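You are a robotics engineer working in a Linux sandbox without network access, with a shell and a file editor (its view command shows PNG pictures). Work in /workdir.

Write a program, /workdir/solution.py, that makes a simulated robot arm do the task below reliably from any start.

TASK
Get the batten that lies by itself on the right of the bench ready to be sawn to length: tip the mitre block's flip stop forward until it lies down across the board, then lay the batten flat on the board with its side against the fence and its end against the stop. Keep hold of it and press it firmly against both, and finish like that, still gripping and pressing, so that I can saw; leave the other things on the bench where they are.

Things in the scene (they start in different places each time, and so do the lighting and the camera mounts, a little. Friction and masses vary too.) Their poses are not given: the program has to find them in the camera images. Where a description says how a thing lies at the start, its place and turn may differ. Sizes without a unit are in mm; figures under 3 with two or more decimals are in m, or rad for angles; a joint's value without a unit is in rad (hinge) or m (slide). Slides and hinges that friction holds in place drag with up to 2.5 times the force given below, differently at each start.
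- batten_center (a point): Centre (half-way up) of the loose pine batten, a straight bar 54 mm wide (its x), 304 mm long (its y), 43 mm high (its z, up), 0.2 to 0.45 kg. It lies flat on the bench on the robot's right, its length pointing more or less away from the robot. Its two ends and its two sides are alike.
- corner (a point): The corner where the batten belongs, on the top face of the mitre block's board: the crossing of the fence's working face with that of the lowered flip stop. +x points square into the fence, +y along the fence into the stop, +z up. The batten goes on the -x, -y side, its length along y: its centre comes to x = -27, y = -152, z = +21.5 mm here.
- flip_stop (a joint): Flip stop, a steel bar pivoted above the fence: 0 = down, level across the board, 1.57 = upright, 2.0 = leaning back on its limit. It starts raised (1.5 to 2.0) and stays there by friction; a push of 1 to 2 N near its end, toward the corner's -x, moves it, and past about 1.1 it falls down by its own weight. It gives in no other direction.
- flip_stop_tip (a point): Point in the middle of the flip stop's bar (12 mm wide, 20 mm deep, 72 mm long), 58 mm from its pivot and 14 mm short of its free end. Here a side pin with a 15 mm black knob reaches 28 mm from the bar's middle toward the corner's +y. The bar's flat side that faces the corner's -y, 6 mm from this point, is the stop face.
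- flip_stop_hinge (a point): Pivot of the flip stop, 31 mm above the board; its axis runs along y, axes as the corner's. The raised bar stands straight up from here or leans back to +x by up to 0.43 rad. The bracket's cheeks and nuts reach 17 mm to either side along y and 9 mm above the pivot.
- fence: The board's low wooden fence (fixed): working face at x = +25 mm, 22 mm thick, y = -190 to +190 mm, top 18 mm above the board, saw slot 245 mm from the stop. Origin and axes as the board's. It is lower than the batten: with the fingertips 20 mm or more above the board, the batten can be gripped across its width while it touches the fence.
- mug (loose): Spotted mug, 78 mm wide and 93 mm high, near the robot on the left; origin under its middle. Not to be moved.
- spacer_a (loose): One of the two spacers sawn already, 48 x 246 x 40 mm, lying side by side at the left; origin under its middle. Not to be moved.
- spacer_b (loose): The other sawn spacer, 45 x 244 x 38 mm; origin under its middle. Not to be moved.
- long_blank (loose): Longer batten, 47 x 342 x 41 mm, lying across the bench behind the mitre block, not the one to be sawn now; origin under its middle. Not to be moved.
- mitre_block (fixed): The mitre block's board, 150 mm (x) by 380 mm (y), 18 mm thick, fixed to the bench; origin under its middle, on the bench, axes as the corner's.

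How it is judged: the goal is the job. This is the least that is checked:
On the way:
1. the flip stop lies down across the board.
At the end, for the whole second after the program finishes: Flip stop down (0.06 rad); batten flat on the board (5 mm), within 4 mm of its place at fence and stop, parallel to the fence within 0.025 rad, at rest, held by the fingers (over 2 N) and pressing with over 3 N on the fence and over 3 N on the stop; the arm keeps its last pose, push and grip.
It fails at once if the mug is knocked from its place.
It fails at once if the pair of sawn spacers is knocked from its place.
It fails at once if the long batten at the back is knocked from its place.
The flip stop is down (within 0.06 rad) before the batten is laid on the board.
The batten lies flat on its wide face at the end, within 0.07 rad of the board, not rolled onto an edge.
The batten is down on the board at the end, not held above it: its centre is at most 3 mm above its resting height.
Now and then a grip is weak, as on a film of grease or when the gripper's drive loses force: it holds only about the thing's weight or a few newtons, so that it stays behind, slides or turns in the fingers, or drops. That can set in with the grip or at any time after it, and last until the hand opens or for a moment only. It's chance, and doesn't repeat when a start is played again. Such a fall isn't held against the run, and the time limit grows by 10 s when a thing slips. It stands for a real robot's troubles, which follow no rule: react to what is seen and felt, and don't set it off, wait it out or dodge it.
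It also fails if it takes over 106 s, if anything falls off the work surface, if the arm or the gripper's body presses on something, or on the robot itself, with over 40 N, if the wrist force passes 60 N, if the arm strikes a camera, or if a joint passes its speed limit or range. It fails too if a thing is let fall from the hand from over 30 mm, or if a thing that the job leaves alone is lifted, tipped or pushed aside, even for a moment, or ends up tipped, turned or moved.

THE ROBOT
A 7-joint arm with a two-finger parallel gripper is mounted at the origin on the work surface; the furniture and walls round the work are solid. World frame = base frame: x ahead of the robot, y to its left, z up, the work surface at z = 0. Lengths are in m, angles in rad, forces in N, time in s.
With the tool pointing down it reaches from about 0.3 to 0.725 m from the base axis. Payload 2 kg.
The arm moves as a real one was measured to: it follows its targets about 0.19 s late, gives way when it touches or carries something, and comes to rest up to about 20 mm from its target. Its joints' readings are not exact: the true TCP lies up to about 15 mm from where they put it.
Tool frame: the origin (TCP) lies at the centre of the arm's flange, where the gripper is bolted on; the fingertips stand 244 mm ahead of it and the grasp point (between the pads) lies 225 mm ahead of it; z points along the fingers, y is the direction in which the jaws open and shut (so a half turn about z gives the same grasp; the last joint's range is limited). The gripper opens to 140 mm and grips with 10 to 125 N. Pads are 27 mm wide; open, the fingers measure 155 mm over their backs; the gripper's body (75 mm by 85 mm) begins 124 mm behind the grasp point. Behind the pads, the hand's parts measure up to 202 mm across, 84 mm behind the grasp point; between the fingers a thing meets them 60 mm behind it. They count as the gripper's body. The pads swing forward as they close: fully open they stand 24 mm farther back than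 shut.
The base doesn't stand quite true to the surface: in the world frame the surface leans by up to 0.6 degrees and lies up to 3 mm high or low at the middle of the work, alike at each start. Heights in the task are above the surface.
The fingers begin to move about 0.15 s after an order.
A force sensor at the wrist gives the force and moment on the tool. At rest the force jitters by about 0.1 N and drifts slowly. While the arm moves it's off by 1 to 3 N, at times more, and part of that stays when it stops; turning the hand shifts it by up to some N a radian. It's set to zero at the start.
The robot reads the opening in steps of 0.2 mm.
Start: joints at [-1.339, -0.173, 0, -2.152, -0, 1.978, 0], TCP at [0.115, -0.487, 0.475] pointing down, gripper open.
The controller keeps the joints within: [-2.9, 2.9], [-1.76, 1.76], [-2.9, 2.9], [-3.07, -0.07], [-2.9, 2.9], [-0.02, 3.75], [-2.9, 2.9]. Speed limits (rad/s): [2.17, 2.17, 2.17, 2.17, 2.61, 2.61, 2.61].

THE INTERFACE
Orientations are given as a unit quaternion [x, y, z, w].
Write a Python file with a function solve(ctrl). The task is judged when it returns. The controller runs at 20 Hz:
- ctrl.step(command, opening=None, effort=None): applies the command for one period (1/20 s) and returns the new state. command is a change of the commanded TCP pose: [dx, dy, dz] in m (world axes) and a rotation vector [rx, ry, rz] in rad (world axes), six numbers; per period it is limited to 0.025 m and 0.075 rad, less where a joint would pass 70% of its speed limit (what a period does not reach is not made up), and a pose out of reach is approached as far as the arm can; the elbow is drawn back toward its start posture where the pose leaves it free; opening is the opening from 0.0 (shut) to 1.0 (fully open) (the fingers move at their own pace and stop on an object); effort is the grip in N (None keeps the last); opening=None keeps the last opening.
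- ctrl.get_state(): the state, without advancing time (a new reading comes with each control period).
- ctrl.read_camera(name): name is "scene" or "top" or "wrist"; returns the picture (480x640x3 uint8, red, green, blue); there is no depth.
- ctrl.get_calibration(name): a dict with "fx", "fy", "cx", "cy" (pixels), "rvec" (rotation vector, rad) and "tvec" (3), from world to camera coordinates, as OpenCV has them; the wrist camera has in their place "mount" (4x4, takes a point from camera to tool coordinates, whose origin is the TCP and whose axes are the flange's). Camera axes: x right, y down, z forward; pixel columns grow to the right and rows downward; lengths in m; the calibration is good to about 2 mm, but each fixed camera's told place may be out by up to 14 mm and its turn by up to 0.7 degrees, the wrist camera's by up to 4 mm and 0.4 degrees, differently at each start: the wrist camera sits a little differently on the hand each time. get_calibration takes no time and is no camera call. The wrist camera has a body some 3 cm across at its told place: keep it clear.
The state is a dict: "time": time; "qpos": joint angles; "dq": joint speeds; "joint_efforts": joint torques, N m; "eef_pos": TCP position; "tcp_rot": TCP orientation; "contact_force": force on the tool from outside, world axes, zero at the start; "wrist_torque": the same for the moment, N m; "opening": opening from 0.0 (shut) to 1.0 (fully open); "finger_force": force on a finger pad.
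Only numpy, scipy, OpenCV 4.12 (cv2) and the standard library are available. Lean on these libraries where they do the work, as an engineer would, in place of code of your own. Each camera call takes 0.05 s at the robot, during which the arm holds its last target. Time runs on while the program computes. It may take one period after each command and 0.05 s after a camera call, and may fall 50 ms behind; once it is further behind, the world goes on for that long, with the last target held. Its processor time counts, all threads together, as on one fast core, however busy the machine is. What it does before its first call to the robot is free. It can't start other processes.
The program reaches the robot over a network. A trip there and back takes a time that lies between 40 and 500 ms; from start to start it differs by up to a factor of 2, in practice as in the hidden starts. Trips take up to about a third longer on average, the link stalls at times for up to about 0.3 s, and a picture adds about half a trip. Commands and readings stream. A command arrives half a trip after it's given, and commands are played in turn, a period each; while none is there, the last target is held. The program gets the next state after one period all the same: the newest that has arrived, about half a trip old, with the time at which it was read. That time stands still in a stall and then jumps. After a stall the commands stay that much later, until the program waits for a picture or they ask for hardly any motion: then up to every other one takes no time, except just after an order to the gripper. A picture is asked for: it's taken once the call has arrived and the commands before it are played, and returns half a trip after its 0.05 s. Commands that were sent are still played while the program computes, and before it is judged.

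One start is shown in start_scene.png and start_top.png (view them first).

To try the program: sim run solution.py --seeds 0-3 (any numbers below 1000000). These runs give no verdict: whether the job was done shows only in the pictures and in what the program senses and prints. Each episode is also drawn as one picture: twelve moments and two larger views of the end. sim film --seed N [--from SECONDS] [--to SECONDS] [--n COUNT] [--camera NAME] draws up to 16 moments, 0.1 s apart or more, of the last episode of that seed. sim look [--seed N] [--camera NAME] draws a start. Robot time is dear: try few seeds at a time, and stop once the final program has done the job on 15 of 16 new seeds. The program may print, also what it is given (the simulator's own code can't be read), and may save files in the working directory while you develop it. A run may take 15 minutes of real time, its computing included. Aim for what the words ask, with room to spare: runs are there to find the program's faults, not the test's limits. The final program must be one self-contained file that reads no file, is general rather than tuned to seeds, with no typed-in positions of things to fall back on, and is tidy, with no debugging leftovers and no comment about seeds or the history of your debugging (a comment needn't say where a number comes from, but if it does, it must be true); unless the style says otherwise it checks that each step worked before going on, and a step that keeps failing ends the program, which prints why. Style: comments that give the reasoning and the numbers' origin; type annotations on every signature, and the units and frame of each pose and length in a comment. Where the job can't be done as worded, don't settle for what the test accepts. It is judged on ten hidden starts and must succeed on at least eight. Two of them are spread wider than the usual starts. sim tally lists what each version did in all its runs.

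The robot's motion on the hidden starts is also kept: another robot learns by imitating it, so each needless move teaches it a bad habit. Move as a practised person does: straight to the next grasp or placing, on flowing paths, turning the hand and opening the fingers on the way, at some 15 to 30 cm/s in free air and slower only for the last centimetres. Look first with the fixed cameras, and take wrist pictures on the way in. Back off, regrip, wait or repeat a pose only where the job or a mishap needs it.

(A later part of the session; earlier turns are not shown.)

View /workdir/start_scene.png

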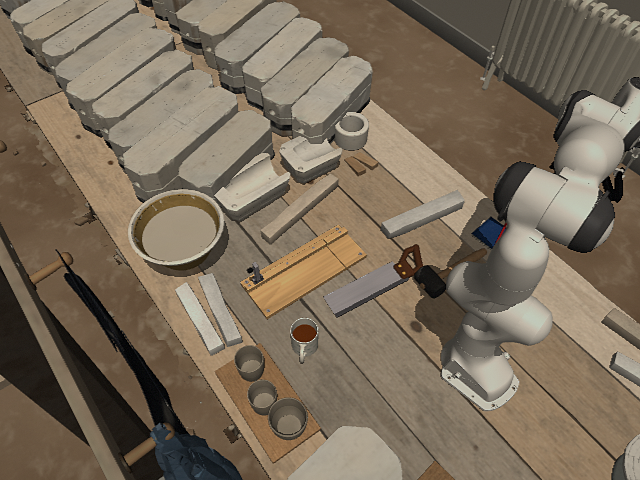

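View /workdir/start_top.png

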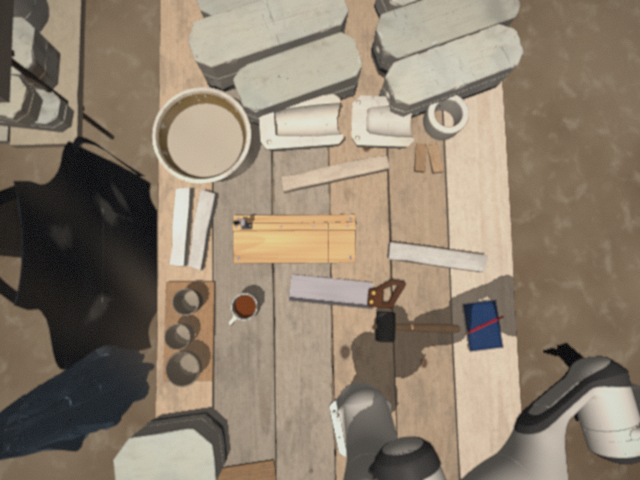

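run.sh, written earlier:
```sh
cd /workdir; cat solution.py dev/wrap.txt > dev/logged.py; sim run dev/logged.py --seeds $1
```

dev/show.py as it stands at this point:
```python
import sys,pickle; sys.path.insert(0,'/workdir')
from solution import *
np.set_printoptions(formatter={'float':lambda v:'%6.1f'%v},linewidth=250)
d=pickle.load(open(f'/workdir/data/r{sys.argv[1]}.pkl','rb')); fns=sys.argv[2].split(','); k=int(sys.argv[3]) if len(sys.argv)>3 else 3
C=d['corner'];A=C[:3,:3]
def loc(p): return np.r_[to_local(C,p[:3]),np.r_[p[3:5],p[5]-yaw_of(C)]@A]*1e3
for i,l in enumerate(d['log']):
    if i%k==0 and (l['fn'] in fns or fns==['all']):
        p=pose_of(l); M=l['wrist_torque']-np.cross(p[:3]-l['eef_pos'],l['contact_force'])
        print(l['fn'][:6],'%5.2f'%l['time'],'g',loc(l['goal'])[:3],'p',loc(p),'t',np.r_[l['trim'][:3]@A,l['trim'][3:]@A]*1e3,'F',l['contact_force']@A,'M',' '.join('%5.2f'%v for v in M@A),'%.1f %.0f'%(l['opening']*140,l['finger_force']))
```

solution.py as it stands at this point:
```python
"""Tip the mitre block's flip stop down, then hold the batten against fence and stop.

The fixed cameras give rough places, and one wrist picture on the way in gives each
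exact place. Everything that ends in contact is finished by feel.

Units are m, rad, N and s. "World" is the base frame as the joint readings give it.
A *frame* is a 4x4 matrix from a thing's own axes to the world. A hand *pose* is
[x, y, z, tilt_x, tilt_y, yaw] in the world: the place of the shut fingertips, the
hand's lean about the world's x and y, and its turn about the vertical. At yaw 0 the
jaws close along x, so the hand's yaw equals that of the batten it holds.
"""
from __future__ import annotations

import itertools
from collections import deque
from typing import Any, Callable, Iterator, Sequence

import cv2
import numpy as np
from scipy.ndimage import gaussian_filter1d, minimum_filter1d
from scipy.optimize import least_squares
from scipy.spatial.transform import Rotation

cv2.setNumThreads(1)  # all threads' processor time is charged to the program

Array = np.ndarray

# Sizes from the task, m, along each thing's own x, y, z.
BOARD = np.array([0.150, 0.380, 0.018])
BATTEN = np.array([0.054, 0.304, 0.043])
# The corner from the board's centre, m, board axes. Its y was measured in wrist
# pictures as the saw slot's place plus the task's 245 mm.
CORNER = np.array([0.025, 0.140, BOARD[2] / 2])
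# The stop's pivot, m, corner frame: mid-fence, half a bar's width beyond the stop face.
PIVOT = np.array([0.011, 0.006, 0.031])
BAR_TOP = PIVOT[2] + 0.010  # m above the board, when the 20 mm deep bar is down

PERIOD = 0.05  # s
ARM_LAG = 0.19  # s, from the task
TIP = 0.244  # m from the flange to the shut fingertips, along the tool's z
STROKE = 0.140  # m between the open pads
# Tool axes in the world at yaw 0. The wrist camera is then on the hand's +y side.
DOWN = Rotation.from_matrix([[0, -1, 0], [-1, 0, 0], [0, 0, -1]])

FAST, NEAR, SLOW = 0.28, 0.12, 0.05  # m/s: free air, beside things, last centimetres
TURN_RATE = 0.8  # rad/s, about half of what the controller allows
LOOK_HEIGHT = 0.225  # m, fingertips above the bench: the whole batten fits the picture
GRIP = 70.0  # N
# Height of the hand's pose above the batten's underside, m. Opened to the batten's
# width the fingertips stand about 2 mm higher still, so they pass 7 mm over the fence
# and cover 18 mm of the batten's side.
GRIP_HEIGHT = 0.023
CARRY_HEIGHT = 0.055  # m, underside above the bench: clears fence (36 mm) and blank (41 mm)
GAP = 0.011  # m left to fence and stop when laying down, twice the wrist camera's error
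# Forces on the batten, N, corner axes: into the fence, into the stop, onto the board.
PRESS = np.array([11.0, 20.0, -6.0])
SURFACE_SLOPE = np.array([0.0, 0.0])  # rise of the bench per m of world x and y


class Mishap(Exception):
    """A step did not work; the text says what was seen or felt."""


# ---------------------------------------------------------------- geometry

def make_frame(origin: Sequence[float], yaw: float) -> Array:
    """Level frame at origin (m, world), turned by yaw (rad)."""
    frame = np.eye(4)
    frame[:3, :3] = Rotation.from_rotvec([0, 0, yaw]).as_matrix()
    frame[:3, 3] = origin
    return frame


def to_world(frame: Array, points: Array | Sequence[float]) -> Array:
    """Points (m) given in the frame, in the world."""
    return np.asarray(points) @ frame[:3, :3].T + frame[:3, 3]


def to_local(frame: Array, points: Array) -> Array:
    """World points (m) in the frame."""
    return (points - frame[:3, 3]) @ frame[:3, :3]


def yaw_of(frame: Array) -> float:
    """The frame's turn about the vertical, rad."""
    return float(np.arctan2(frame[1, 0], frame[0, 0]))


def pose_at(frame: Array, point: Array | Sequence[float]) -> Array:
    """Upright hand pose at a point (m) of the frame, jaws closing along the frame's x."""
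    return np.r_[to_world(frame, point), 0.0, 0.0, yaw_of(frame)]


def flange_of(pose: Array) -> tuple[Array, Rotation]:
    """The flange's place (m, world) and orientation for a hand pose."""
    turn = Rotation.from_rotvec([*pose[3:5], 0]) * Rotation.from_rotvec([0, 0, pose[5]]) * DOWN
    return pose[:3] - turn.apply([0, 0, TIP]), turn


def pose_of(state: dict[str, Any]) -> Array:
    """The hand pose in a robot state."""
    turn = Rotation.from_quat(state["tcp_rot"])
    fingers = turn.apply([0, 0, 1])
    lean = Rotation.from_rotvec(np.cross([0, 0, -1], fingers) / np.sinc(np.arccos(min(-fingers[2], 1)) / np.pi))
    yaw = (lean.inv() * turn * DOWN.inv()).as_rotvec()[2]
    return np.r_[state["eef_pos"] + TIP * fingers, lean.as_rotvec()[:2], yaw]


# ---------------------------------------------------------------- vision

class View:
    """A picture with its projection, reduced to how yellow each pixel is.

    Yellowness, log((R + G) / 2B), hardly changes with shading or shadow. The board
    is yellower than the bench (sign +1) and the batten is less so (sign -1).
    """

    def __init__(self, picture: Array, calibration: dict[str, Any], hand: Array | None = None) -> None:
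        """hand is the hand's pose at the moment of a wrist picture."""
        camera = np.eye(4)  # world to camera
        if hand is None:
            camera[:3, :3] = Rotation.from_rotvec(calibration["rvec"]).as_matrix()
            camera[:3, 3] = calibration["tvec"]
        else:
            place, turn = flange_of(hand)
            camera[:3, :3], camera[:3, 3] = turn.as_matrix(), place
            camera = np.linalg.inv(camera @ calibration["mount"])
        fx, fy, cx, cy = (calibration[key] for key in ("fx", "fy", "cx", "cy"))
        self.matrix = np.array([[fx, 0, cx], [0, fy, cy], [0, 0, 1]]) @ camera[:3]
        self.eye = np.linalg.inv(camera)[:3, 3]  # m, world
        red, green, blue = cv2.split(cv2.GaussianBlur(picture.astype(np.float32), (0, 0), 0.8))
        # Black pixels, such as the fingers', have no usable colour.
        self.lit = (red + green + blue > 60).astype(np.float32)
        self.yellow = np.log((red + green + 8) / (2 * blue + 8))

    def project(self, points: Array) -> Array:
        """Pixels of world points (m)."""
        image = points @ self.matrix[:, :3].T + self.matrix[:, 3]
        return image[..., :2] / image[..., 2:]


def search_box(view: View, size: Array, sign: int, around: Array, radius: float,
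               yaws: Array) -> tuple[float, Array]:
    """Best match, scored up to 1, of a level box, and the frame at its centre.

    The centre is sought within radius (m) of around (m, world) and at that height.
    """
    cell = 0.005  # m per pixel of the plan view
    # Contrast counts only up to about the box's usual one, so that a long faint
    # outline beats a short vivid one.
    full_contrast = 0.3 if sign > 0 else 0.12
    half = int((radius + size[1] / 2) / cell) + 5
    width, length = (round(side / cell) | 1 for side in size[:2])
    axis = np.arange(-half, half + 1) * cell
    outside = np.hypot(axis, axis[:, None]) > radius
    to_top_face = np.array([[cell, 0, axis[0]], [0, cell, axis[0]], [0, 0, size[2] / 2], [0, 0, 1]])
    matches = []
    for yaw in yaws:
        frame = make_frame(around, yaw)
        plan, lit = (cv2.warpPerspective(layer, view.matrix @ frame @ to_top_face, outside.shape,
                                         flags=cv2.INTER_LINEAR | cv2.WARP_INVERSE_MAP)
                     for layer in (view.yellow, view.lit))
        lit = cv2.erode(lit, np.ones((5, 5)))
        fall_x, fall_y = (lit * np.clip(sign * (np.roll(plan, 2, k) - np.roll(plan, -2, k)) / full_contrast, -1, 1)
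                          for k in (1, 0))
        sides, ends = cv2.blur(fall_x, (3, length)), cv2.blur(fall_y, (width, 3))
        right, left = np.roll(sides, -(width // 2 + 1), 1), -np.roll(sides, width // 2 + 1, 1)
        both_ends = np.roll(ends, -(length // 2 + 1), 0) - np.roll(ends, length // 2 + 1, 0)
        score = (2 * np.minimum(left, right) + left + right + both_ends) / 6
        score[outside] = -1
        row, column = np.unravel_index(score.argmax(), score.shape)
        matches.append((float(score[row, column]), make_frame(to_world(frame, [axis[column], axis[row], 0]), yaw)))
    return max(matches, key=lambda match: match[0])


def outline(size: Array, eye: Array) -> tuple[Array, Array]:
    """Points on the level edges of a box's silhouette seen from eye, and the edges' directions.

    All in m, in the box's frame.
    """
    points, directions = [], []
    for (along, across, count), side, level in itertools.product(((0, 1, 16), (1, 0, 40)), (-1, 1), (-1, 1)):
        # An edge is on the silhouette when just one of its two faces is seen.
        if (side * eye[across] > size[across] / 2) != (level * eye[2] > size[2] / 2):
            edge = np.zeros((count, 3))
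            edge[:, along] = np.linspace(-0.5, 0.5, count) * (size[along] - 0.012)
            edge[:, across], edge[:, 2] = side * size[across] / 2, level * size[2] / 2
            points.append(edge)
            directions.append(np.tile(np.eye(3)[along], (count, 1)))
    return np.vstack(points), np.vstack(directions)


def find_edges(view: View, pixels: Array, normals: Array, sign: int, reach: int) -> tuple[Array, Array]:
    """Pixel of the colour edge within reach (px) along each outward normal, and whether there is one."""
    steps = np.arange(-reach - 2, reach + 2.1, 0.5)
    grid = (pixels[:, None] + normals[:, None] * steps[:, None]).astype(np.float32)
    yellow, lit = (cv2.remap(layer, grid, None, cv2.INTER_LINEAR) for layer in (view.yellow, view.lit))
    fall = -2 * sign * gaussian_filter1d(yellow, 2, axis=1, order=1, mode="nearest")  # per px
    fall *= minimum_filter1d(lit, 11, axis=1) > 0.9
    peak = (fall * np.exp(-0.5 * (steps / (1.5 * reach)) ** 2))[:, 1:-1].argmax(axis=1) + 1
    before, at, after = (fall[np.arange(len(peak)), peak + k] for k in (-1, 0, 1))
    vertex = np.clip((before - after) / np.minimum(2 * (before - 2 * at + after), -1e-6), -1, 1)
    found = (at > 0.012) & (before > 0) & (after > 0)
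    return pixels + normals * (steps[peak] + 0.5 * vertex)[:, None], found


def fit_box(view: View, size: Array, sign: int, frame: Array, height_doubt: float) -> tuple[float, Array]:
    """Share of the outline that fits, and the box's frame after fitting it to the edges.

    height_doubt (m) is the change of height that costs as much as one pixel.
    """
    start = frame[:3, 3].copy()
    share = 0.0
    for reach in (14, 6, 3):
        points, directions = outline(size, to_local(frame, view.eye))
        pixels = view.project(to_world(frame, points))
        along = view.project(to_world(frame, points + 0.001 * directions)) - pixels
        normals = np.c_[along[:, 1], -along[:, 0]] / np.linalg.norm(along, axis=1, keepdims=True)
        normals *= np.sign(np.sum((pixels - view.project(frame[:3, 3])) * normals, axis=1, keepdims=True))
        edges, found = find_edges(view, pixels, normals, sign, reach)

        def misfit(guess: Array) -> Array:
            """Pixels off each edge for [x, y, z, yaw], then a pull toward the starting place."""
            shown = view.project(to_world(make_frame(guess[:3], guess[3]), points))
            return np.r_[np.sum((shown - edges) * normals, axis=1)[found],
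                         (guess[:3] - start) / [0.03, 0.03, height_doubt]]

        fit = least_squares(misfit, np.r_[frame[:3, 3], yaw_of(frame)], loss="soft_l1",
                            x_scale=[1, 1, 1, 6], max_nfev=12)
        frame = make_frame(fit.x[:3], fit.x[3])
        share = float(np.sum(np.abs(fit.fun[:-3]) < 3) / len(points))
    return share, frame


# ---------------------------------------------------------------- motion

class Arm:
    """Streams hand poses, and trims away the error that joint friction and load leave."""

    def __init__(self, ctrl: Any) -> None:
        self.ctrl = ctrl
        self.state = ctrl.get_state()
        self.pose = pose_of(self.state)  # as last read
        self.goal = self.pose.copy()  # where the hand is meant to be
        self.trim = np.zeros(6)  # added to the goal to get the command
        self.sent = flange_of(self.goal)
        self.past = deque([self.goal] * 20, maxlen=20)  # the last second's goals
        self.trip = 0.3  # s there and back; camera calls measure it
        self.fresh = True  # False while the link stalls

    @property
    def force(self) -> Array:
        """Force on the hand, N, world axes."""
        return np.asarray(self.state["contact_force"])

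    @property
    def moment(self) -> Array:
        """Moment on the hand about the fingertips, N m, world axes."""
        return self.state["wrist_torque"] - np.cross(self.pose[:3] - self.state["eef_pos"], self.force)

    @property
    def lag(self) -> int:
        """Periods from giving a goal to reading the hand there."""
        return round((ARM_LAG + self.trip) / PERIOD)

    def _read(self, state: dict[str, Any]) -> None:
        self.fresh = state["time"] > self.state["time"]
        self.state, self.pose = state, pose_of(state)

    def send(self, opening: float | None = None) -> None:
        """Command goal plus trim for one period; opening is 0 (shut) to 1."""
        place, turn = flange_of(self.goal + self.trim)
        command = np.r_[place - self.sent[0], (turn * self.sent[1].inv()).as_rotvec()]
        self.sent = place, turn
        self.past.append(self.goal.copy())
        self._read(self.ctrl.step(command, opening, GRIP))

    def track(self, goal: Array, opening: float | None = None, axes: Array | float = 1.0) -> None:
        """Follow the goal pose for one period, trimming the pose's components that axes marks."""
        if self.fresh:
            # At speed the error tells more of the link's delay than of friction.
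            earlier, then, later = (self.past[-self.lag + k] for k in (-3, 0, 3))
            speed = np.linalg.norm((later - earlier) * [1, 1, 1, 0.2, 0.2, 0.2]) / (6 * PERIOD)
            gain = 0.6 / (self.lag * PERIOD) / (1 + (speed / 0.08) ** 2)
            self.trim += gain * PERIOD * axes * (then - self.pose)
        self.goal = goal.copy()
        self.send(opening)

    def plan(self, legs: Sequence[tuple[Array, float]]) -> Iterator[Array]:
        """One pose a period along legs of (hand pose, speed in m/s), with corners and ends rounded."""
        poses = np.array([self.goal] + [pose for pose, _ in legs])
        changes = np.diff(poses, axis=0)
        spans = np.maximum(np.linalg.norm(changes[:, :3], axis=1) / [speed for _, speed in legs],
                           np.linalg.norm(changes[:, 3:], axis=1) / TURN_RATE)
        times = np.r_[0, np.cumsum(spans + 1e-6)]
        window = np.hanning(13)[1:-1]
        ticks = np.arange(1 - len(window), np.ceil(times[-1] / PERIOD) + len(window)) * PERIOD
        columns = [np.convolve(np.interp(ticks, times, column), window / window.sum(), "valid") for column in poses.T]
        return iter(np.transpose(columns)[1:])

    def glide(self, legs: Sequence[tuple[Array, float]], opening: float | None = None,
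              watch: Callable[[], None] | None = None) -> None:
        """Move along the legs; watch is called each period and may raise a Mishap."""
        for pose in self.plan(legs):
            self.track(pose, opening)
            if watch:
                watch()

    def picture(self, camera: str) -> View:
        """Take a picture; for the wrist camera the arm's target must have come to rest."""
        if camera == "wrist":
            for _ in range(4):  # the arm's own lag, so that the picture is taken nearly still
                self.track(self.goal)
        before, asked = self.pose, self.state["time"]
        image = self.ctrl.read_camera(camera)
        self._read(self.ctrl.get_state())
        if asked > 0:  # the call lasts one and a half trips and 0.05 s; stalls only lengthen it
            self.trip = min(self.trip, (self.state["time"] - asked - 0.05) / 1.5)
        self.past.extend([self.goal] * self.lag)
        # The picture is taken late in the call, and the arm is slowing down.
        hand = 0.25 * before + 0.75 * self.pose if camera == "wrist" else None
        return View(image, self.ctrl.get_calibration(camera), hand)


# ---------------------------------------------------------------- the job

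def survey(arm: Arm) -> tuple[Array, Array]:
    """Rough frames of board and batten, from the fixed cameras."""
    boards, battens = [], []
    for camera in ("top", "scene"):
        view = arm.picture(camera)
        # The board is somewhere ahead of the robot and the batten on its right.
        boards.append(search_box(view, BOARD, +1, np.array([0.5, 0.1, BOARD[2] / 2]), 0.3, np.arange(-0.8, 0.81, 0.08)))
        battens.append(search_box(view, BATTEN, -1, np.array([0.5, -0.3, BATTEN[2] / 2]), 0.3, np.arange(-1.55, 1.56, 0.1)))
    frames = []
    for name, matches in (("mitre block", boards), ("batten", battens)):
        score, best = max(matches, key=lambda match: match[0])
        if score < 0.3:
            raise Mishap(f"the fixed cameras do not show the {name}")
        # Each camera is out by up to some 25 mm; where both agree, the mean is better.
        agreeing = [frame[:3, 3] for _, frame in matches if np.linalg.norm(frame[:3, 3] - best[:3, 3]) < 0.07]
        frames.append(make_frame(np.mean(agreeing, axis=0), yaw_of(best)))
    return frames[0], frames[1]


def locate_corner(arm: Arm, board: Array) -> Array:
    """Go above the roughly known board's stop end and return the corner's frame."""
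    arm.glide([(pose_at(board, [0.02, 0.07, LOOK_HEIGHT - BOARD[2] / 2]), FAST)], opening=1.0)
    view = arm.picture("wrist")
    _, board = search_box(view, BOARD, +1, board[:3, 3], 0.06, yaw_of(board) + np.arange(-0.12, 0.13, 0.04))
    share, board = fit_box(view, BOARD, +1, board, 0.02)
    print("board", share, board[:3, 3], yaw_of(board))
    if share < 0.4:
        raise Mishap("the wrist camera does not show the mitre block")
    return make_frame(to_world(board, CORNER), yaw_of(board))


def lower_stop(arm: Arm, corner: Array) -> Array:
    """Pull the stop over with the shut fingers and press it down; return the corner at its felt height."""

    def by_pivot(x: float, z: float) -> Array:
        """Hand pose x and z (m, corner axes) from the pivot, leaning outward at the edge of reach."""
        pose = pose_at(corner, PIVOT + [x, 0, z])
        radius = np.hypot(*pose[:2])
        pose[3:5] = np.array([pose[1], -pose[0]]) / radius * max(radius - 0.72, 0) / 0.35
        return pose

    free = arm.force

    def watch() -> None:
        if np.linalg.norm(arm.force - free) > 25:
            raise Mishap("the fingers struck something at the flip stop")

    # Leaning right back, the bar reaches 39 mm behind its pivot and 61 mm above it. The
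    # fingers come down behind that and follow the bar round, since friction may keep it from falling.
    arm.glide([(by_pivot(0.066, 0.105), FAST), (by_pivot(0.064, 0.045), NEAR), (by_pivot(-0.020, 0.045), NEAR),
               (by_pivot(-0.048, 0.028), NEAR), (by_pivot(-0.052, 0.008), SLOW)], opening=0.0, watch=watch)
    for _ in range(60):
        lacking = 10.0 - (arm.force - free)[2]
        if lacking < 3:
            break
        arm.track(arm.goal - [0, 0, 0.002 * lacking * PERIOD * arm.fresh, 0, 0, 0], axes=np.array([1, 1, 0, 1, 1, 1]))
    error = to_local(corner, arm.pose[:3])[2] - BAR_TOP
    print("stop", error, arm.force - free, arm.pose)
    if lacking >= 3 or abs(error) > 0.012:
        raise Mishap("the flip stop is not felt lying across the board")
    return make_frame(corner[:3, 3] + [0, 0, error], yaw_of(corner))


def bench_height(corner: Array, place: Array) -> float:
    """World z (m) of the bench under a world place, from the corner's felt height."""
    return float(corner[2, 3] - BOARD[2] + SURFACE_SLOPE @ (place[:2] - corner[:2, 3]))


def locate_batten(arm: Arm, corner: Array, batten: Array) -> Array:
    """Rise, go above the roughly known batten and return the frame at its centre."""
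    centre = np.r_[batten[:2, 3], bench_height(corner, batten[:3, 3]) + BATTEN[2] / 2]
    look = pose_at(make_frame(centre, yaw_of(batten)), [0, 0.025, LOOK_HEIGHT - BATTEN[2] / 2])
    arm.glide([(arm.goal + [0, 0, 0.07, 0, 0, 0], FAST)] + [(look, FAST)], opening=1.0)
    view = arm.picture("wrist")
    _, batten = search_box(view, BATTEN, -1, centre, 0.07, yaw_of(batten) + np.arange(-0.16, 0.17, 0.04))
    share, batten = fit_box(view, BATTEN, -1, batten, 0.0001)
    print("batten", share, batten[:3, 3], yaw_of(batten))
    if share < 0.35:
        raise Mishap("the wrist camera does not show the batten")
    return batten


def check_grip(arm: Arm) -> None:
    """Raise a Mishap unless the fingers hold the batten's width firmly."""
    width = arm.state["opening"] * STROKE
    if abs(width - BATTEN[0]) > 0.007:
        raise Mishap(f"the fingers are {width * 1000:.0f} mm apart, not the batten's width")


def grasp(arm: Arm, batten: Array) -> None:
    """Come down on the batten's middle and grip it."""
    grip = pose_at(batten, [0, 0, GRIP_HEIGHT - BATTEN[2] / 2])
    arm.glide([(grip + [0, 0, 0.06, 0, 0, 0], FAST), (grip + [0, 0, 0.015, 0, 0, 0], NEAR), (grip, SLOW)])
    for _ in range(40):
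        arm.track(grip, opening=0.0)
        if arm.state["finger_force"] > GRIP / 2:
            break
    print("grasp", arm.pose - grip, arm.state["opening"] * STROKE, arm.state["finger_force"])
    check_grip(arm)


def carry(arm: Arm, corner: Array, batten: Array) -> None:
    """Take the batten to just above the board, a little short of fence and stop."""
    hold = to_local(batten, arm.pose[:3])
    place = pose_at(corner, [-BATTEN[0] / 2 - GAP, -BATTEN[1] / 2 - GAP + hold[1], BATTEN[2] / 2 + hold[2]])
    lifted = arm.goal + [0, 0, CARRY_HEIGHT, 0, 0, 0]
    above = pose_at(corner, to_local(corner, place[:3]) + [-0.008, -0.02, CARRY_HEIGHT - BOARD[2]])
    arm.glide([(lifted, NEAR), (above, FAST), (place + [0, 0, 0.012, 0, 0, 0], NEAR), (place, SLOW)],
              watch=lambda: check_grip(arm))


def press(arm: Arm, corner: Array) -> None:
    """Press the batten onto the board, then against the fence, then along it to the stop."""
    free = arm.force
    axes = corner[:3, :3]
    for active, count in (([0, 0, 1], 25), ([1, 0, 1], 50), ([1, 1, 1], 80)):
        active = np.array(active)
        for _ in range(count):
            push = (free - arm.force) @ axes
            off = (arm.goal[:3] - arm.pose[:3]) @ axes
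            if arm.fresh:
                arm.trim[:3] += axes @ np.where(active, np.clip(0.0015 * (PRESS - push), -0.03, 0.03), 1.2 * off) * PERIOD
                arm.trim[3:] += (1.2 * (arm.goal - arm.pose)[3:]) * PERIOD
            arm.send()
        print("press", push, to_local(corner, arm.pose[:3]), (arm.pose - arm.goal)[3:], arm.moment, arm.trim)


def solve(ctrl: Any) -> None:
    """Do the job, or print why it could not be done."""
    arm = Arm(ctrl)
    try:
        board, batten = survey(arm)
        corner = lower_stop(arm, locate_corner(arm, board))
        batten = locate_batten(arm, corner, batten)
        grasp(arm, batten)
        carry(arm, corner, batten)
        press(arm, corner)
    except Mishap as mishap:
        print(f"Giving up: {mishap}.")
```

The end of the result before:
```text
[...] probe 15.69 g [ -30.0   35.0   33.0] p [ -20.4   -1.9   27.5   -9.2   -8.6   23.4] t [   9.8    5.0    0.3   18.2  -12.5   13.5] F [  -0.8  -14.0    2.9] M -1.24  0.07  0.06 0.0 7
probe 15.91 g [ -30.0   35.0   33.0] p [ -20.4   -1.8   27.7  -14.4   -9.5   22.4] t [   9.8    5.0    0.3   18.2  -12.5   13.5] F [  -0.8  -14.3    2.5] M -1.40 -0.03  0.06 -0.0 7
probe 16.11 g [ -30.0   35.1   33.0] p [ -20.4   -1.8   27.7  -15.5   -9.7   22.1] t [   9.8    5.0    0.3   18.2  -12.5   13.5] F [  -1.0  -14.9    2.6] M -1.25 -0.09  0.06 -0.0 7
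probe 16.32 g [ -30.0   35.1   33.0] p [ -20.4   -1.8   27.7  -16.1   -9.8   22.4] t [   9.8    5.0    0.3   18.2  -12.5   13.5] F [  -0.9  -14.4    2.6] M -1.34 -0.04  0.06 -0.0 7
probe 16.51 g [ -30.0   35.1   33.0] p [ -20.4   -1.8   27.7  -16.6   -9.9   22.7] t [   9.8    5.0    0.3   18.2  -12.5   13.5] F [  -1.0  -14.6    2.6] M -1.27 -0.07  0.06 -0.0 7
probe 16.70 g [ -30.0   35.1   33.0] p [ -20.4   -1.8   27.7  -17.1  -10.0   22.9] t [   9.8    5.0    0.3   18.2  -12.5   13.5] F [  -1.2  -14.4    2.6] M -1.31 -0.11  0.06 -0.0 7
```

```bash
cd /workdir; python3 - <<'E'
s=open('solution.py').read()
def rep(a,b):
    global s
    assert s.count(a)==1,a
    s=s.replace(a,b)
rep("import least_squares","import least_squares, linprog")
rep("BAR_TOP = PIVOT","FENCE_THICKNESS, FENCE_HEIGHT = 0.022, 0.018  # m; the height is above the board\nBAR_TOP = PIVOT")
rep("STROKE = 0.140","SENSOR_LEVER = 0.335  # m: moment read per N on the fingertips, measured by pushing on fence and stop\nSTROKE = 0.140")
rep("GRIP = 70.0  # N","GRIP = 60.0  # N")
rep("GAP = 0.011  # m left to fence and stop when laying down, twice the wrist camera's error","GAP = 0.014  # m left to fence and stop when laying down, for the camera's and the arm's errors")
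rep("PRESS = np.array([11.0, 20.0, -6.0])","PRESS = np.array([11.0, 19.0, -8.0])")
rep('''

# ---------------------------------------------------------------- geometry''','''

class PoorGrip(Mishap):
    """The batten lies between the fingers, but they must take hold of it afresh."""


# ---------------------------------------------------------------- geometry''')
rep('''    lean = Rotation.from_rotvec(np.cross([0, 0, -1], fingers) / np.sinc(np.arccos(min(-fingers[2], 1)) / np.pi))
''','''    angle = np.arccos(min(-fingers[2], 1.0))
    lean = Rotation.from_rotvec(np.cross([0, 0, -1], fingers) / np.sinc(angle / np.pi))
''')
rep('''        share = float(np.sum(np.abs(fit.fun[:-3]) < 3) / len(points))
''','''        fits = found.copy()
        fits[found] = np.abs(fit.fun[:-3]) < 3
        on_side = directions[:, 1] > 0
        share = float(min(fits[on_side].mean(), 2 * fits[~on_side].mean()))  # one end is enough
''')
s=s[:s.index("# ---------------------------------------------------------------- motion")]
s+='''# ---------------------------------------------------------------- motion

class Arm:
    """Streams hand poses, and trims away the error that joint friction and load leave."""

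    def __init__(self, ctrl: Any) -> None:
        self.ctrl = ctrl
        self.state = ctrl.get_state()
        self.pose = pose_of(self.state)  # as last read
        self.goal = self.pose.copy()  # where the hand is meant to be
        self.trim = np.zeros(6)  # added to the goal to get the command
        self.sent = flange_of(self.goal)
        self.past = deque([self.goal] * 20, maxlen=20)  # the last second's goals
        self.wrenches = deque([np.zeros(6)], maxlen=4)  # last readings: force (N), moment (N m)
        self.zero = np.zeros(6)
        self.trip = 0.5  # s there and back: the task's longest, until camera calls measure it
        self.fresh = True  # False while the link stalls

    @property
    def force(self) -> Array:
        """Force on the hand since the last tare, N, world axes."""
        return (self.wrenches[-1] - self.zero)[:3]

    @property
    def moment(self) -> Array:
        """Moment on the hand about the fingertips since the last tare, N m, world axes, smoothed."""
        return (np.mean(self.wrenches, axis=0) - self.zero)[3:]

    @property
    def width(self) -> float:
        """Distance between the pads, m."""
        return self.state["opening"] * STROKE

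    @property
    def lag(self) -> int:
        """Periods from giving a goal to reading the hand there."""
        return round((ARM_LAG + self.trip) / PERIOD)

    @property
    def gain(self) -> float:
        """Share of an error to take up in this period: little enough not to ring with the lag."""
        return 0.6 / self.lag if self.fresh else 0.0

    def tare(self) -> None:
        """Take the present force and moment as zero; the sensor's offset changes with every move."""
        self.zero = np.mean(self.wrenches, axis=0)

    def _read(self, state: dict[str, Any]) -> None:
        """Take in a new state."""
        self.fresh = state["time"] > self.state["time"]
        self.state, self.pose = state, pose_of(state)
        lever = (self.pose[:3] - state["eef_pos"]) * SENSOR_LEVER / TIP
        force = state["contact_force"]
        self.wrenches.append(np.r_[force, state["wrist_torque"] - np.cross(lever, force)])

    def send(self, opening: float | None = None) -> None:
        """Command goal plus trim for one period; opening is 0 (shut) to 1."""
        place, turn = flange_of(self.goal + self.trim)
        command = np.r_[place - self.sent[0], (turn * self.sent[1].inv()).as_rotvec()]
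        self.sent = place, turn
        self.past.append(self.goal.copy())
        self._read(self.ctrl.step(command, opening, GRIP))

    def track(self, goal: Array, opening: float | None = None, trimmed: Array | float = 1.0) -> None:
        """Follow the goal pose for one period, trimming those of its six components that are marked 1."""
        # At speed the error tells more of the link's delay than of friction, so it counts less.
        earlier, then, later = (self.past[-self.lag + k] for k in (-3, 0, 3))
        speed = np.linalg.norm((later - earlier) * [1, 1, 1, 0.2, 0.2, 0.2]) / (6 * PERIOD)
        self.trim += self.gain / (1 + (speed / 0.08) ** 2) * trimmed * (then - self.pose)
        self.goal = goal.copy()
        self.send(opening)

    def plan(self, legs: Sequence[tuple[Array, float]]) -> Array:
        """One pose a period along legs of (hand pose, speed in m/s), with corners and ends rounded."""
        poses = np.array([self.goal] + [pose for pose, _ in legs])
        changes = np.diff(poses, axis=0)
        spans = np.maximum(np.linalg.norm(changes[:, :3], axis=1) / [speed for _, speed in legs],
                           np.linalg.norm(changes[:, 3:], axis=1) / TURN_RATE)
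        times = np.r_[0, np.cumsum(spans + 1e-6)]
        window = np.hanning(13)[1:-1] / 6  # 0.55 s long, sums to 1
        ticks = np.arange(2 - len(window), np.ceil(times[-1] / PERIOD) + len(window)) * PERIOD
        return np.transpose([np.convolve(np.interp(ticks, times, column), window, "valid") for column in poses.T])

    def glide(self, legs: Sequence[tuple[Array, float]], opening: float | None = None,
              watch: Callable[[Arm], None] | None = None) -> None:
        """Move along the legs; watch is called each period and may raise a Mishap."""
        for pose in self.plan(legs):
            self.track(pose, opening)
            if watch:
                watch(self)

    def rise_to(self, pose: Array) -> None:
        """Lift straight off whatever the fingers are at, and open them on the way to the hand pose."""
        clear = self.goal[2] + 0.045
        for step in self.plan([(self.goal + 0.07 * UP, FAST), (pose, FAST)] if clear < pose[2] else [(pose, FAST)]):
            self.track(step, 1.0 if step[2] > min(clear, pose[2] - 0.001) else None)

    def relax(self) -> None:
        """Stop pushing: bring the command back to where the hand is."""
        self.goal, self.trim = self.goal + self.trim, np.zeros(6)
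        for pose in self.plan([(self.pose, FAST)]):
            self.track(pose, trimmed=0.0)
        self.past.extend([self.goal] * len(self.past))

    def picture(self, camera: str) -> View:
        """Take a picture with the named camera."""
        on_hand = camera == "wrist"
        if on_hand:
            # Let the arm make up its lag, so that the pose read after the call is the picture's.
            for _ in range(round(ARM_LAG / PERIOD)):
                self.track(self.goal)
        asked = self.state["time"]
        image = self.ctrl.read_camera(camera)
        self._read(self.ctrl.get_state())
        if asked > 0:  # the call lasts one and a half trips and 0.05 s; stalls only lengthen it
            self.trip = float(np.clip((self.state["time"] - asked - 0.05) / 1.5, 0.04, self.trip))
        self.past.extend([self.goal] * self.lag)
        return View(image, self.ctrl.get_calibration(camera), self.pose if on_hand else None)


def check_free(arm: Arm) -> None:
    """Raise a Mishap if the hand, or what it holds, has run into something."""
    if np.linalg.norm(arm.force) > 22:  # N; well over the sensor's error and any push the moves need
        raise Mishap("the hand ran into something")


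def check_held(arm: Arm) -> None:
    """Raise a Mishap unless the batten is between the pads by its width."""
    if abs(arm.width - BATTEN[0]) > 0.008:  # m; its 43 mm height does not pass
        raise Mishap(f"the pads are {arm.width * 1000:.0f} mm apart, not the batten's width")


# ---------------------------------------------------------------- finding things

def survey(arm: Arm) -> tuple[Array, Array]:
    """Rough frames of board and batten, from the fixed cameras."""
    boards, battens = [], []
    for camera in ("top", "scene"):
        view = arm.picture(camera)
        # Sought over the arm's reach: the board ahead of the robot, the batten on its right.
        boards.append(search_box(view, BOARD, +1, np.array([0.5, 0.1, BOARD[2] / 2]), 0.3,
                                 np.arange(-0.8, 0.81, 0.08)))
        battens.append(search_box(view, BATTEN, -1, np.array([0.5, -0.3, BATTEN[2] / 2]), 0.3,
                                  np.arange(-1.55, 1.56, 0.1)))
    frames = []
    for name, matches in (("mitre block", boards), ("batten", battens)):
        score, best = max(matches, key=lambda match: match[0])
        if score < 0.3:
            raise Mishap(f"the fixed cameras do not show the {name}")
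        # Each camera is out by up to some 30 mm; where both agree, their mean is better.
        agreeing = [frame[:3, 3] for _, frame in matches if np.linalg.norm(frame[:3, 3] - best[:3, 3]) < 0.07]
        frames.append(make_frame(np.mean(agreeing, axis=0), yaw_of(best)))
    return frames[0], frames[1]


def locate_board(arm: Arm, rough: Array) -> Array:
    """Go above the stop's end of the roughly known board; return the frame at the board's centre."""
    arm.rise_to(pose_at(rough, [0.02, 0.07, LOOK_HEIGHT - BOARD[2] / 2]))
    view = arm.picture("wrist")
    _, board = search_box(view, BOARD, +1, rough[:3, 3], 0.06, yaw_of(rough) + np.arange(-0.12, 0.13, 0.04))
    share, board = fit_box(view, BOARD, +1, board, 0.02)
    print("board", share, board[:3, 3], yaw_of(board), board[:3, 3] - rough[:3, 3])
    if share < 0.4:
        raise Mishap("the wrist camera does not show the mitre block")
    return board


def bench_height(corner: Array, place: Array) -> float:
    """World z (m) of the bench under a world place (m), from the corner's felt height."""
    return float(corner[2, 3] - BOARD[2] + BENCH_SLOPE @ (place[:2] - corner[:2, 3]))


def settle(corner: Array, batten: Array) -> tuple[Array, Array]:
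    """The batten's frame at the height where it must rest, and its lean about world x and y (rad).

    After a slip it may lie partly on the board or fence. Its underside is then the
    plane, lowest at the centre, that clears everything below it.
    """
    # 7 mm is left off each edge so that something it only lies next to does not count.
    grid = np.array(list(itertools.product(np.linspace(-0.02, 0.02, 3), np.linspace(-0.145, 0.145, 30), [0])))
    points = to_world(batten, grid)
    local = to_local(corner, points)
    on_board = np.all(np.abs(local + CORNER)[:, :2] < BOARD[:2] / 2, axis=1)
    on_fence = on_board & (local[:, 0] > 0) & (local[:, 0] < FENCE_THICKNESS)
    below = BOARD[2] * on_board + FENCE_HEIGHT * on_fence
    plane = np.c_[np.ones(len(grid)), points[:, :2] - batten[:2, 3]]
    height, slope_x, slope_y = linprog([1, 0, 0], A_ub=-plane, b_ub=-below, bounds=(None, None)).x
    centre = np.r_[batten[:2, 3], bench_height(corner, batten[:3, 3]) + height + BATTEN[2] / 2]
    return make_frame(centre, yaw_of(batten)), np.clip([slope_y, -slope_x], -0.3, 0.3)


def locate_batten(arm: Arm, corner: Array, rough: Array) -> Array:
    """Go above the roughly known batten; return the hand pose that grips its middle."""
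    for _ in range(TRIES):
        rough, _ = settle(corner, rough)
        # The camera sees least far toward +y, so the hand stands a little that way.
        arm.rise_to(pose_at(rough, [0, 0.035, LOOK_HEIGHT - BATTEN[2] / 2]))
        view = arm.picture("wrist")
        _, batten = search_box(view, BATTEN, -1, rough[:3, 3], 0.11, yaw_of(rough) + np.arange(-0.6, 0.61, 0.04))
        for _ in range(2):
            # Its visible outline is too uneven to give the height, which comes from what it lies on.
            batten, lean = settle(corner, batten)
            share, batten = fit_box(view, BATTEN, -1, batten, 0.0001)
        print("batten", share, batten[:3, 3], yaw_of(batten), lean, batten[:3, 3] - rough[:3, 3])
        if share > 0.4:
            grip = pose_at(batten, [0, 0, GRIP_HEIGHT - BATTEN[2] / 2])
            grip[3:5] = lean
            return grip
        rough = batten  # perhaps it was partly out of the picture
    raise Mishap("the wrist camera does not show the batten")


# ---------------------------------------------------------------- the flip stop

def lower_stop(arm: Arm, corner: Array) -> Array:
    """Pull the stop over with the shut fingers and press it down; return the corner at its felt height."""

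    def by_pivot(x: float, z: float) -> Array:
        """Hand pose x and z (m, corner axes) from the pivot."""
        pose = pose_at(corner, PIVOT + [x, 0, z])
        # Beyond 0.73 m the hand leans outward, which keeps the wrist, 0.35 m up it, within reach.
        radius = np.hypot(*pose[:2])
        pose[3:5] = np.array([pose[1], -pose[0]]) / radius * max(radius - 0.73, 0) / 0.35
        return pose

    # Leaning right back, the bar reaches 39 mm behind its pivot, at 61 mm above it. The fingers
    # come down behind that and follow the bar right round, since friction may keep it from falling.
    arm.tare()
    arm.glide([(by_pivot(0.068, 0.105), FAST), (by_pivot(0.066, 0.048), NEAR), (by_pivot(-0.020, 0.048), NEAR),
               (by_pivot(-0.048, 0.028), NEAR), (by_pivot(-0.052, 0.006), SLOW)], opening=0.0, watch=check_free)
    for _ in range(round(3 / PERIOD)):
        if arm.force[2] > 7:  # N; the hinge's friction resists with 5 at most, so this is its limit
            error = to_local(corner, arm.pose[:3])[2] - BAR_TOP
            print("stop", error, arm.force, arm.pose)
            if abs(error) > 0.012:  # m; more than the wrist camera can be out
                break
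            return make_frame(corner[:3, 3] + [0, 0, error], yaw_of(corner))
        arm.track(arm.goal - 0.015 * PERIOD * arm.fresh * UP, trimmed=1 - UP)
    raise Mishap("the flip stop is not felt lying across the board")


# ---------------------------------------------------------------- the batten

def open_fingers(arm: Arm) -> None:
    """Open the fingers well clear of the batten."""
    for _ in range(round(2 / PERIOD)):
        arm.track(arm.goal, opening=0.75)
        if arm.width > BATTEN[0] + 0.015:
            return
    raise Mishap("the fingers do not open")


def close_fingers(arm: Arm) -> None:
    """Grip the batten, opening and closing once more if the grip stays weak."""
    arm.tare()
    for attempt in range(2):
        if attempt:
            open_fingers(arm)
        for _ in range(round(1.8 / PERIOD)):
            arm.track(arm.goal, opening=0.0)
            if arm.state["finger_force"] > GRIP / 2:
                check_held(arm)
                return
        check_held(arm)
    raise Mishap("the grip stays weak")


def grasp(arm: Arm, grip: Array) -> None:
    """Come down to the gripping hand pose and take hold."""
    arm.tare()
    arm.glide([(grip + 0.06 * UP, FAST), (grip + 0.015 * UP, NEAR), (grip, SLOW)], watch=check_free)
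    close_fingers(arm)
    print("grasp", arm.pose - grip, arm.width)


def carry(arm: Arm, corner: Array, offset: float) -> None:
    """Lay the batten on the board, GAP short of fence and stop.

    offset (m) is how far along the batten's +y from its middle the hand holds it.
    """

    def watch(arm: Arm) -> None:
        """Stop if the batten is lost or strikes something."""
        check_held(arm)
        if arm.pose[2] > lifted[2] - 0.03:  # lower down, the force is the bench's or the board's
            check_free(arm)

    place = np.array([-BATTEN[0] / 2 - GAP, -BATTEN[1] / 2 - GAP + offset, GRIP_HEIGHT])
    lifted = arm.goal.copy()
    lifted[2] = max(bench_height(corner, lifted) + CARRY_HEIGHT + GRIP_HEIGHT, lifted[2] + 0.02)
    # Coming in from the open side, the arm's lag errs away from fence and stop.
    above = pose_at(corner, place + [-0.012, -0.025, CARRY_HEIGHT - BOARD[2]])
    arm.glide([(lifted, NEAR), (above, FAST), (pose_at(corner, place + [-0.003, -0.003, 0.018]), NEAR),
               (pose_at(corner, place), SLOW)], watch=watch)
    arm.tare()  # the readings lag: in these the batten still hangs free


def press(arm: Arm, corner: Array, offset: float) -> None:
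    """Press the batten onto the board, then to the fence, then slide it along that to the stop.

    Sliding last turns all friction along the fence, so the fence gets the whole of its push.
    offset (m) is as for carry.
    """
    axes = corner[:3, :3]
    home = np.array([-BATTEN[0] / 2, -BATTEN[1] / 2 + offset, GRIP_HEIGHT])  # m, corner frame
    on_board = at_fence = False
    steady = 0
    for _ in range(round(10 / PERIOD)):
        push, moment = -arm.force @ axes, arm.moment @ axes
        off = to_local(corner, arm.pose[:3]) - home
        on_board = on_board or push[2] < -3
        at_fence = at_fence or (on_board and push[0] > 5)

        check_held(arm)
        if arm.state["finger_force"] < GRIP / 3:
            raise PoorGrip("the grip has gone weak")
        if off[0] > 0.02 or off[1] > 0.025:
            raise PoorGrip("the fingers slide along the batten")
        # Lower, a finger would meet the fence; higher, the pads would have under 8 mm of the batten.
        if off[2] < -0.0045 or (on_board and off[2] > 0.010):
            raise PoorGrip("the batten is held at the wrong height")
        # A batten that bears on one end only gives its push times 0.15 m as moment.
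        square = abs(moment[0]) < 0.9 and abs(moment[2]) < 0.9
        firm = np.all(push / PRESS > [0.8, 0.85, 0.6]) and np.all(off[:2] > -0.013)
        steady = steady + arm.fresh if firm and square else 0
        if steady * PERIOD >= 0.5:
            print("done", push, off, moment, arm.pose[3:5], arm.pose[5] - yaw_of(corner), arm.state["time"])
            return

        # Each axis holds its place until its turn comes, and from then on its force.
        by_force = np.clip(arm.gain * GIVE * (PRESS - push), -0.045 * PERIOD, 0.045 * PERIOD)
        by_place = arm.gain * (arm.goal - arm.pose)
        step = np.where([on_board, at_fence, True], by_force, by_place[:3] @ axes)
        arm.trim += np.r_[axes @ step, by_place[3:]]
        # A sideways push bends the wrist; lean against that before it shows.
        bend = BEND * step[:2] * (push[:2] > 2)
        arm.trim[3:5] += axes[:2, :2] @ [bend[1], -bend[0]]
        # Board and fence, not the cameras, have the last word on what is flat and parallel.
        excess = (moment - np.clip(moment, -0.35, 0.35)) * [on_board, 0, at_fence]
        arm.goal[3:] += arm.gain * 0.015 * axes @ excess
        arm.send()
    raise PoorGrip("the batten does not come to bear on fence and stop")


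def regrip(arm: Arm, corner: Array) -> None:
    """Take a fresh hold of the batten's middle as it lies on the board near the corner."""
    arm.relax()
    across = min(to_local(corner, arm.pose[:3])[0], -BATTEN[0] / 2)
    open_fingers(arm)
    arm.glide([(pose_at(corner, [across, -(BATTEN[1] + GAP) / 2, GRIP_HEIGHT]), NEAR)])
    close_fingers(arm)


def let_go(arm: Arm) -> None:
    """If the fingers still hold anything, set it down where it is and release it."""
    if not 0.01 < arm.width < 0.08:
        return
    arm.relax()
    for _ in range(round(3 / PERIOD)):
        if arm.force[2] > 4 or arm.width < 0.01:
            break
        arm.track(arm.goal - 0.035 * PERIOD * arm.fresh * UP, trimmed=1 - UP)
    arm.relax()
    open_fingers(arm)


# ---------------------------------------------------------------- the job

def prepare_block(arm: Arm, rough: Array) -> tuple[Array, Array]:
    """Get the stop down on the roughly known board; return the board's and the corner's frames."""
    for _ in range(TRIES):
        try:
            board = locate_board(arm, rough)
            return board, lower_stop(arm, make_frame(to_world(board, CORNER), yaw_of(board)))
        except Mishap as mishap:
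            print(f"Mishap: {mishap}.")
            arm.relax()
    raise Mishap(f"the flip stop was not lowered in {TRIES} tries")


def place_batten(arm: Arm, corner: Array, rough: Array) -> None:
    """Fetch the roughly known batten and hold it in the corner, picking it up again if it is lost."""
    for _ in range(TRIES + 1):
        grip = locate_batten(arm, corner, rough)
        try:
            grasp(arm, grip)
            offset = to_local(make_frame(grip[:3], grip[5]), arm.pose[:3])[1]
            carry(arm, corner, offset)
            try:
                press(arm, corner, offset)
            except PoorGrip as mishap:
                print(f"Regripping: {mishap}.")
                regrip(arm, corner)
                press(arm, corner, 0.0)
            return
        except Mishap as mishap:
            print(f"Mishap: {mishap}.")
            rough = make_frame(arm.pose[:3], arm.pose[5])  # the reading in which the trouble showed
            let_go(arm)
    raise Mishap(f"the batten was not seated in {TRIES + 1} tries")


def solve(ctrl: Any) -> None:
    """Do the job, or print why it could not be done."""
    arm = Arm(ctrl)
    try:
        rough_board, rough_batten = survey(arm)
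        board, corner = prepare_block(arm, rough_board)
        # The fixed cameras are out by much the same at the batten as at the board.
        rough_batten[:2, 3] += board[:2, 3] - rough_board[:2, 3]
        place_batten(arm, corner, rough_batten)
        print("The batten is held against fence and stop.")
    except Mishap as mishap:
        print(f"Giving up: {mishap}.")
'''
rep("SURFACE_SLOPE = np.array([0.0, 0.0])  # rise of the bench per m of world x and y","""GIVE = np.array([0.0024, 0.0028, 0.0012])  # m the fingertips yield per N along those axes, measured
BEND = np.array([1.4, 0.8])  # rad the hand tilts per m it yields along x and y, measured
BENCH_SLOPE = np.array([0.0, -0.005])  # rise of the bench per m of world x and y
TRIES = 3""")
rep("Callable, Iterator, ","Callable, ")
rep("\nFAST, NEAR","UP = np.array([0.0, 0.0, 1.0, 0.0, 0.0, 0.0])  # a change of hand pose: 1 m up\n\nFAST, NEAR")
open('solution.py','w').write(s)
E
sed -i "s/'glide','picture')/'glide','picture','rise_to')/" dev/wrap.txt
sed -i "s/np.cross(p\[:3\]-l\['eef_pos'\],/np.cross((p[:3]-l['eef_pos'])*.335\/.244,/" dev/show.py
bash dev/run.sh 2-5
```

```text
seed 2: ran (25.44 s, 0.11 s of it while the program computed)
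  peaks (forces smoothed over 0.04 s; joint_speed as a share of its limit): {'wrist_N': 27.42, 'joint_speed': 0.45}
  printed:
    board 0.8625 [0.5374 0.1922 0.0113] -0.19100841654883974 [ 0.0183 -0.0263  0.0023]
    stop 0.004240302924286281 [-1.4219 -1.3039  8.3969] [ 0.5525  0.3411  0.0655 -0.0084  0.0085 -0.1868]
    batten 0.8875 [ 0.5461 -0.2184  0.0216] 0.08667119699846774 [-0.  0.] [-0.0044 -0.0133 -0.0091]
    grasp [ 0.0015 -0.0005  0.0014  0.0046  0.0042 -0.0011] 0.051300000000000005
    done [ 11.6763  20.4619 -13.5674] [-0.0068  0.0033 -0.0032] [-0.1754  0.0549  0.6411] [0.017  0.0188] -6.277593011128069e-05 21.7
    The batten is held against fence and stop.
    tag 14364 trip 0.25560000000000044
seed 3: ran (23.97 s, 0.1 s of it while the program computed)
  peaks (forces smoothed over 0.04 s; joint_speed as a share of its limit): {'wrist_N': 25.42, 'joint_speed': 0.4}
  printed:
    board 0.925 [0.5787 0.1193 0.0144] 0.007099332716472501 [ 0.0137 -0.0082  0.0054]
    stop 0.00039596445349410897 [-1.4604 -1.7118  7.3953] [ 0.5623  0.2639  0.0648 -0.003  -0.0077 -0.0051]
    batten 0.8875 [ 0.5288 -0.2529  0.0244] -0.02077454083673123 [-0.  0.] [-0.0067 -0.0072 -0.0055]
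    grasp [ 0.0011 -0.0001  0.0003  0.0053  0.0045  0.0001] 0.051072000000000006
    done [ 12.7478  18.8655 -11.8521] [-0.0024  0.0057 -0.0004] [-0.2188  0.0988  0.616 ] [0.0168 0.0168] -0.0004909921476895542 20.6333
    The batten is held against fence and stop.
    tag 12498 trip 0.19440000000000038
seed 4: ran (22.64 s)
  peaks (forces smoothed over 0.04 s; joint_speed as a share of its limit): {'wrist_N': 26.19, 'joint_speed': 0.42}
  printed:
    board 0.8875 [0.5894 0.1631 0.0093] -0.18833828961897847 [ 0.0265 -0.0129  0.0003]
    stop 0.006168971251300344 [0.5437 0.7947 7.0839] [ 0.6025  0.3142  0.0655  0.002  -0.005  -0.1879]
    batten 0.5125 [ 0.6167 -0.2342  0.0306] -0.021023940791519258 [-0.  0.] [-0.0021 -0.0116  0.    ]
    grasp [ 0.0038 -0.0005 -0.0039  0.0042 -0.0054  0.0047] 0.051072000000000006
    done [ 12.4461  19.434  -13.6361] [-0.0047  0.003   0.0001] [-0.0645  0.3495  0.4102] [0.0166 0.0111] -0.002924130079078241 19.4417
    The batten is held against fence and stop.
    tag 13799 trip 0.13333333333333333
seed 5: ran (27.72 s, 0.05 s of it while the program computed)
  peaks (forces smoothed over 0.04 s; joint_speed as a share of its limit): {'wrist_N': 23.07, 'joint_speed': 0.4}
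  printed:
    board 0.925 [0.5845 0.1375 0.0105] -0.11420794028459423 [ 0.0182 -0.0073  0.0015]
    Mishap: the hand ran into something.
    board 0.975 [0.5818 0.1419 0.0105] -0.10886060611037697 [ 0.0155 -0.0029  0.0015]
    stop 0.0049186445171035265 [-0.2816  1.5267  7.0329] [ 0.5829  0.2909  0.0654  0.0062 -0.0106 -0.1048]
    batten 0.6 [ 0.5096 -0.255   0.0305] -0.7265119309163106 [-0.  0.] [-0.002  -0.0177  0.    ]
    grasp [ 0.0021 -0.0002 -0.0006  0.0036  0.0001 -0.0001] 0.050844
    done [ 10.6206  18.4216 -10.7776] [-0.0021 -0.0024  0.0038] [ 0.4549 -0.1633  0.3272] [-0.002   0.0117] -0.008650234609549515 24.5667
    The batten is held against fence and stop.
    tag 13471 trip 0.13893333333333333
seed 2 drawn, picture: /workdir/pics/film_20_2.png
seed 3 drawn, picture: /workdir/pics/film_20_3.png
seed 4 drawn, picture: /workdir/pics/film_20_4.png
seed 5 drawn, picture: /workdir/pics/film_20_5.png
4 run
```

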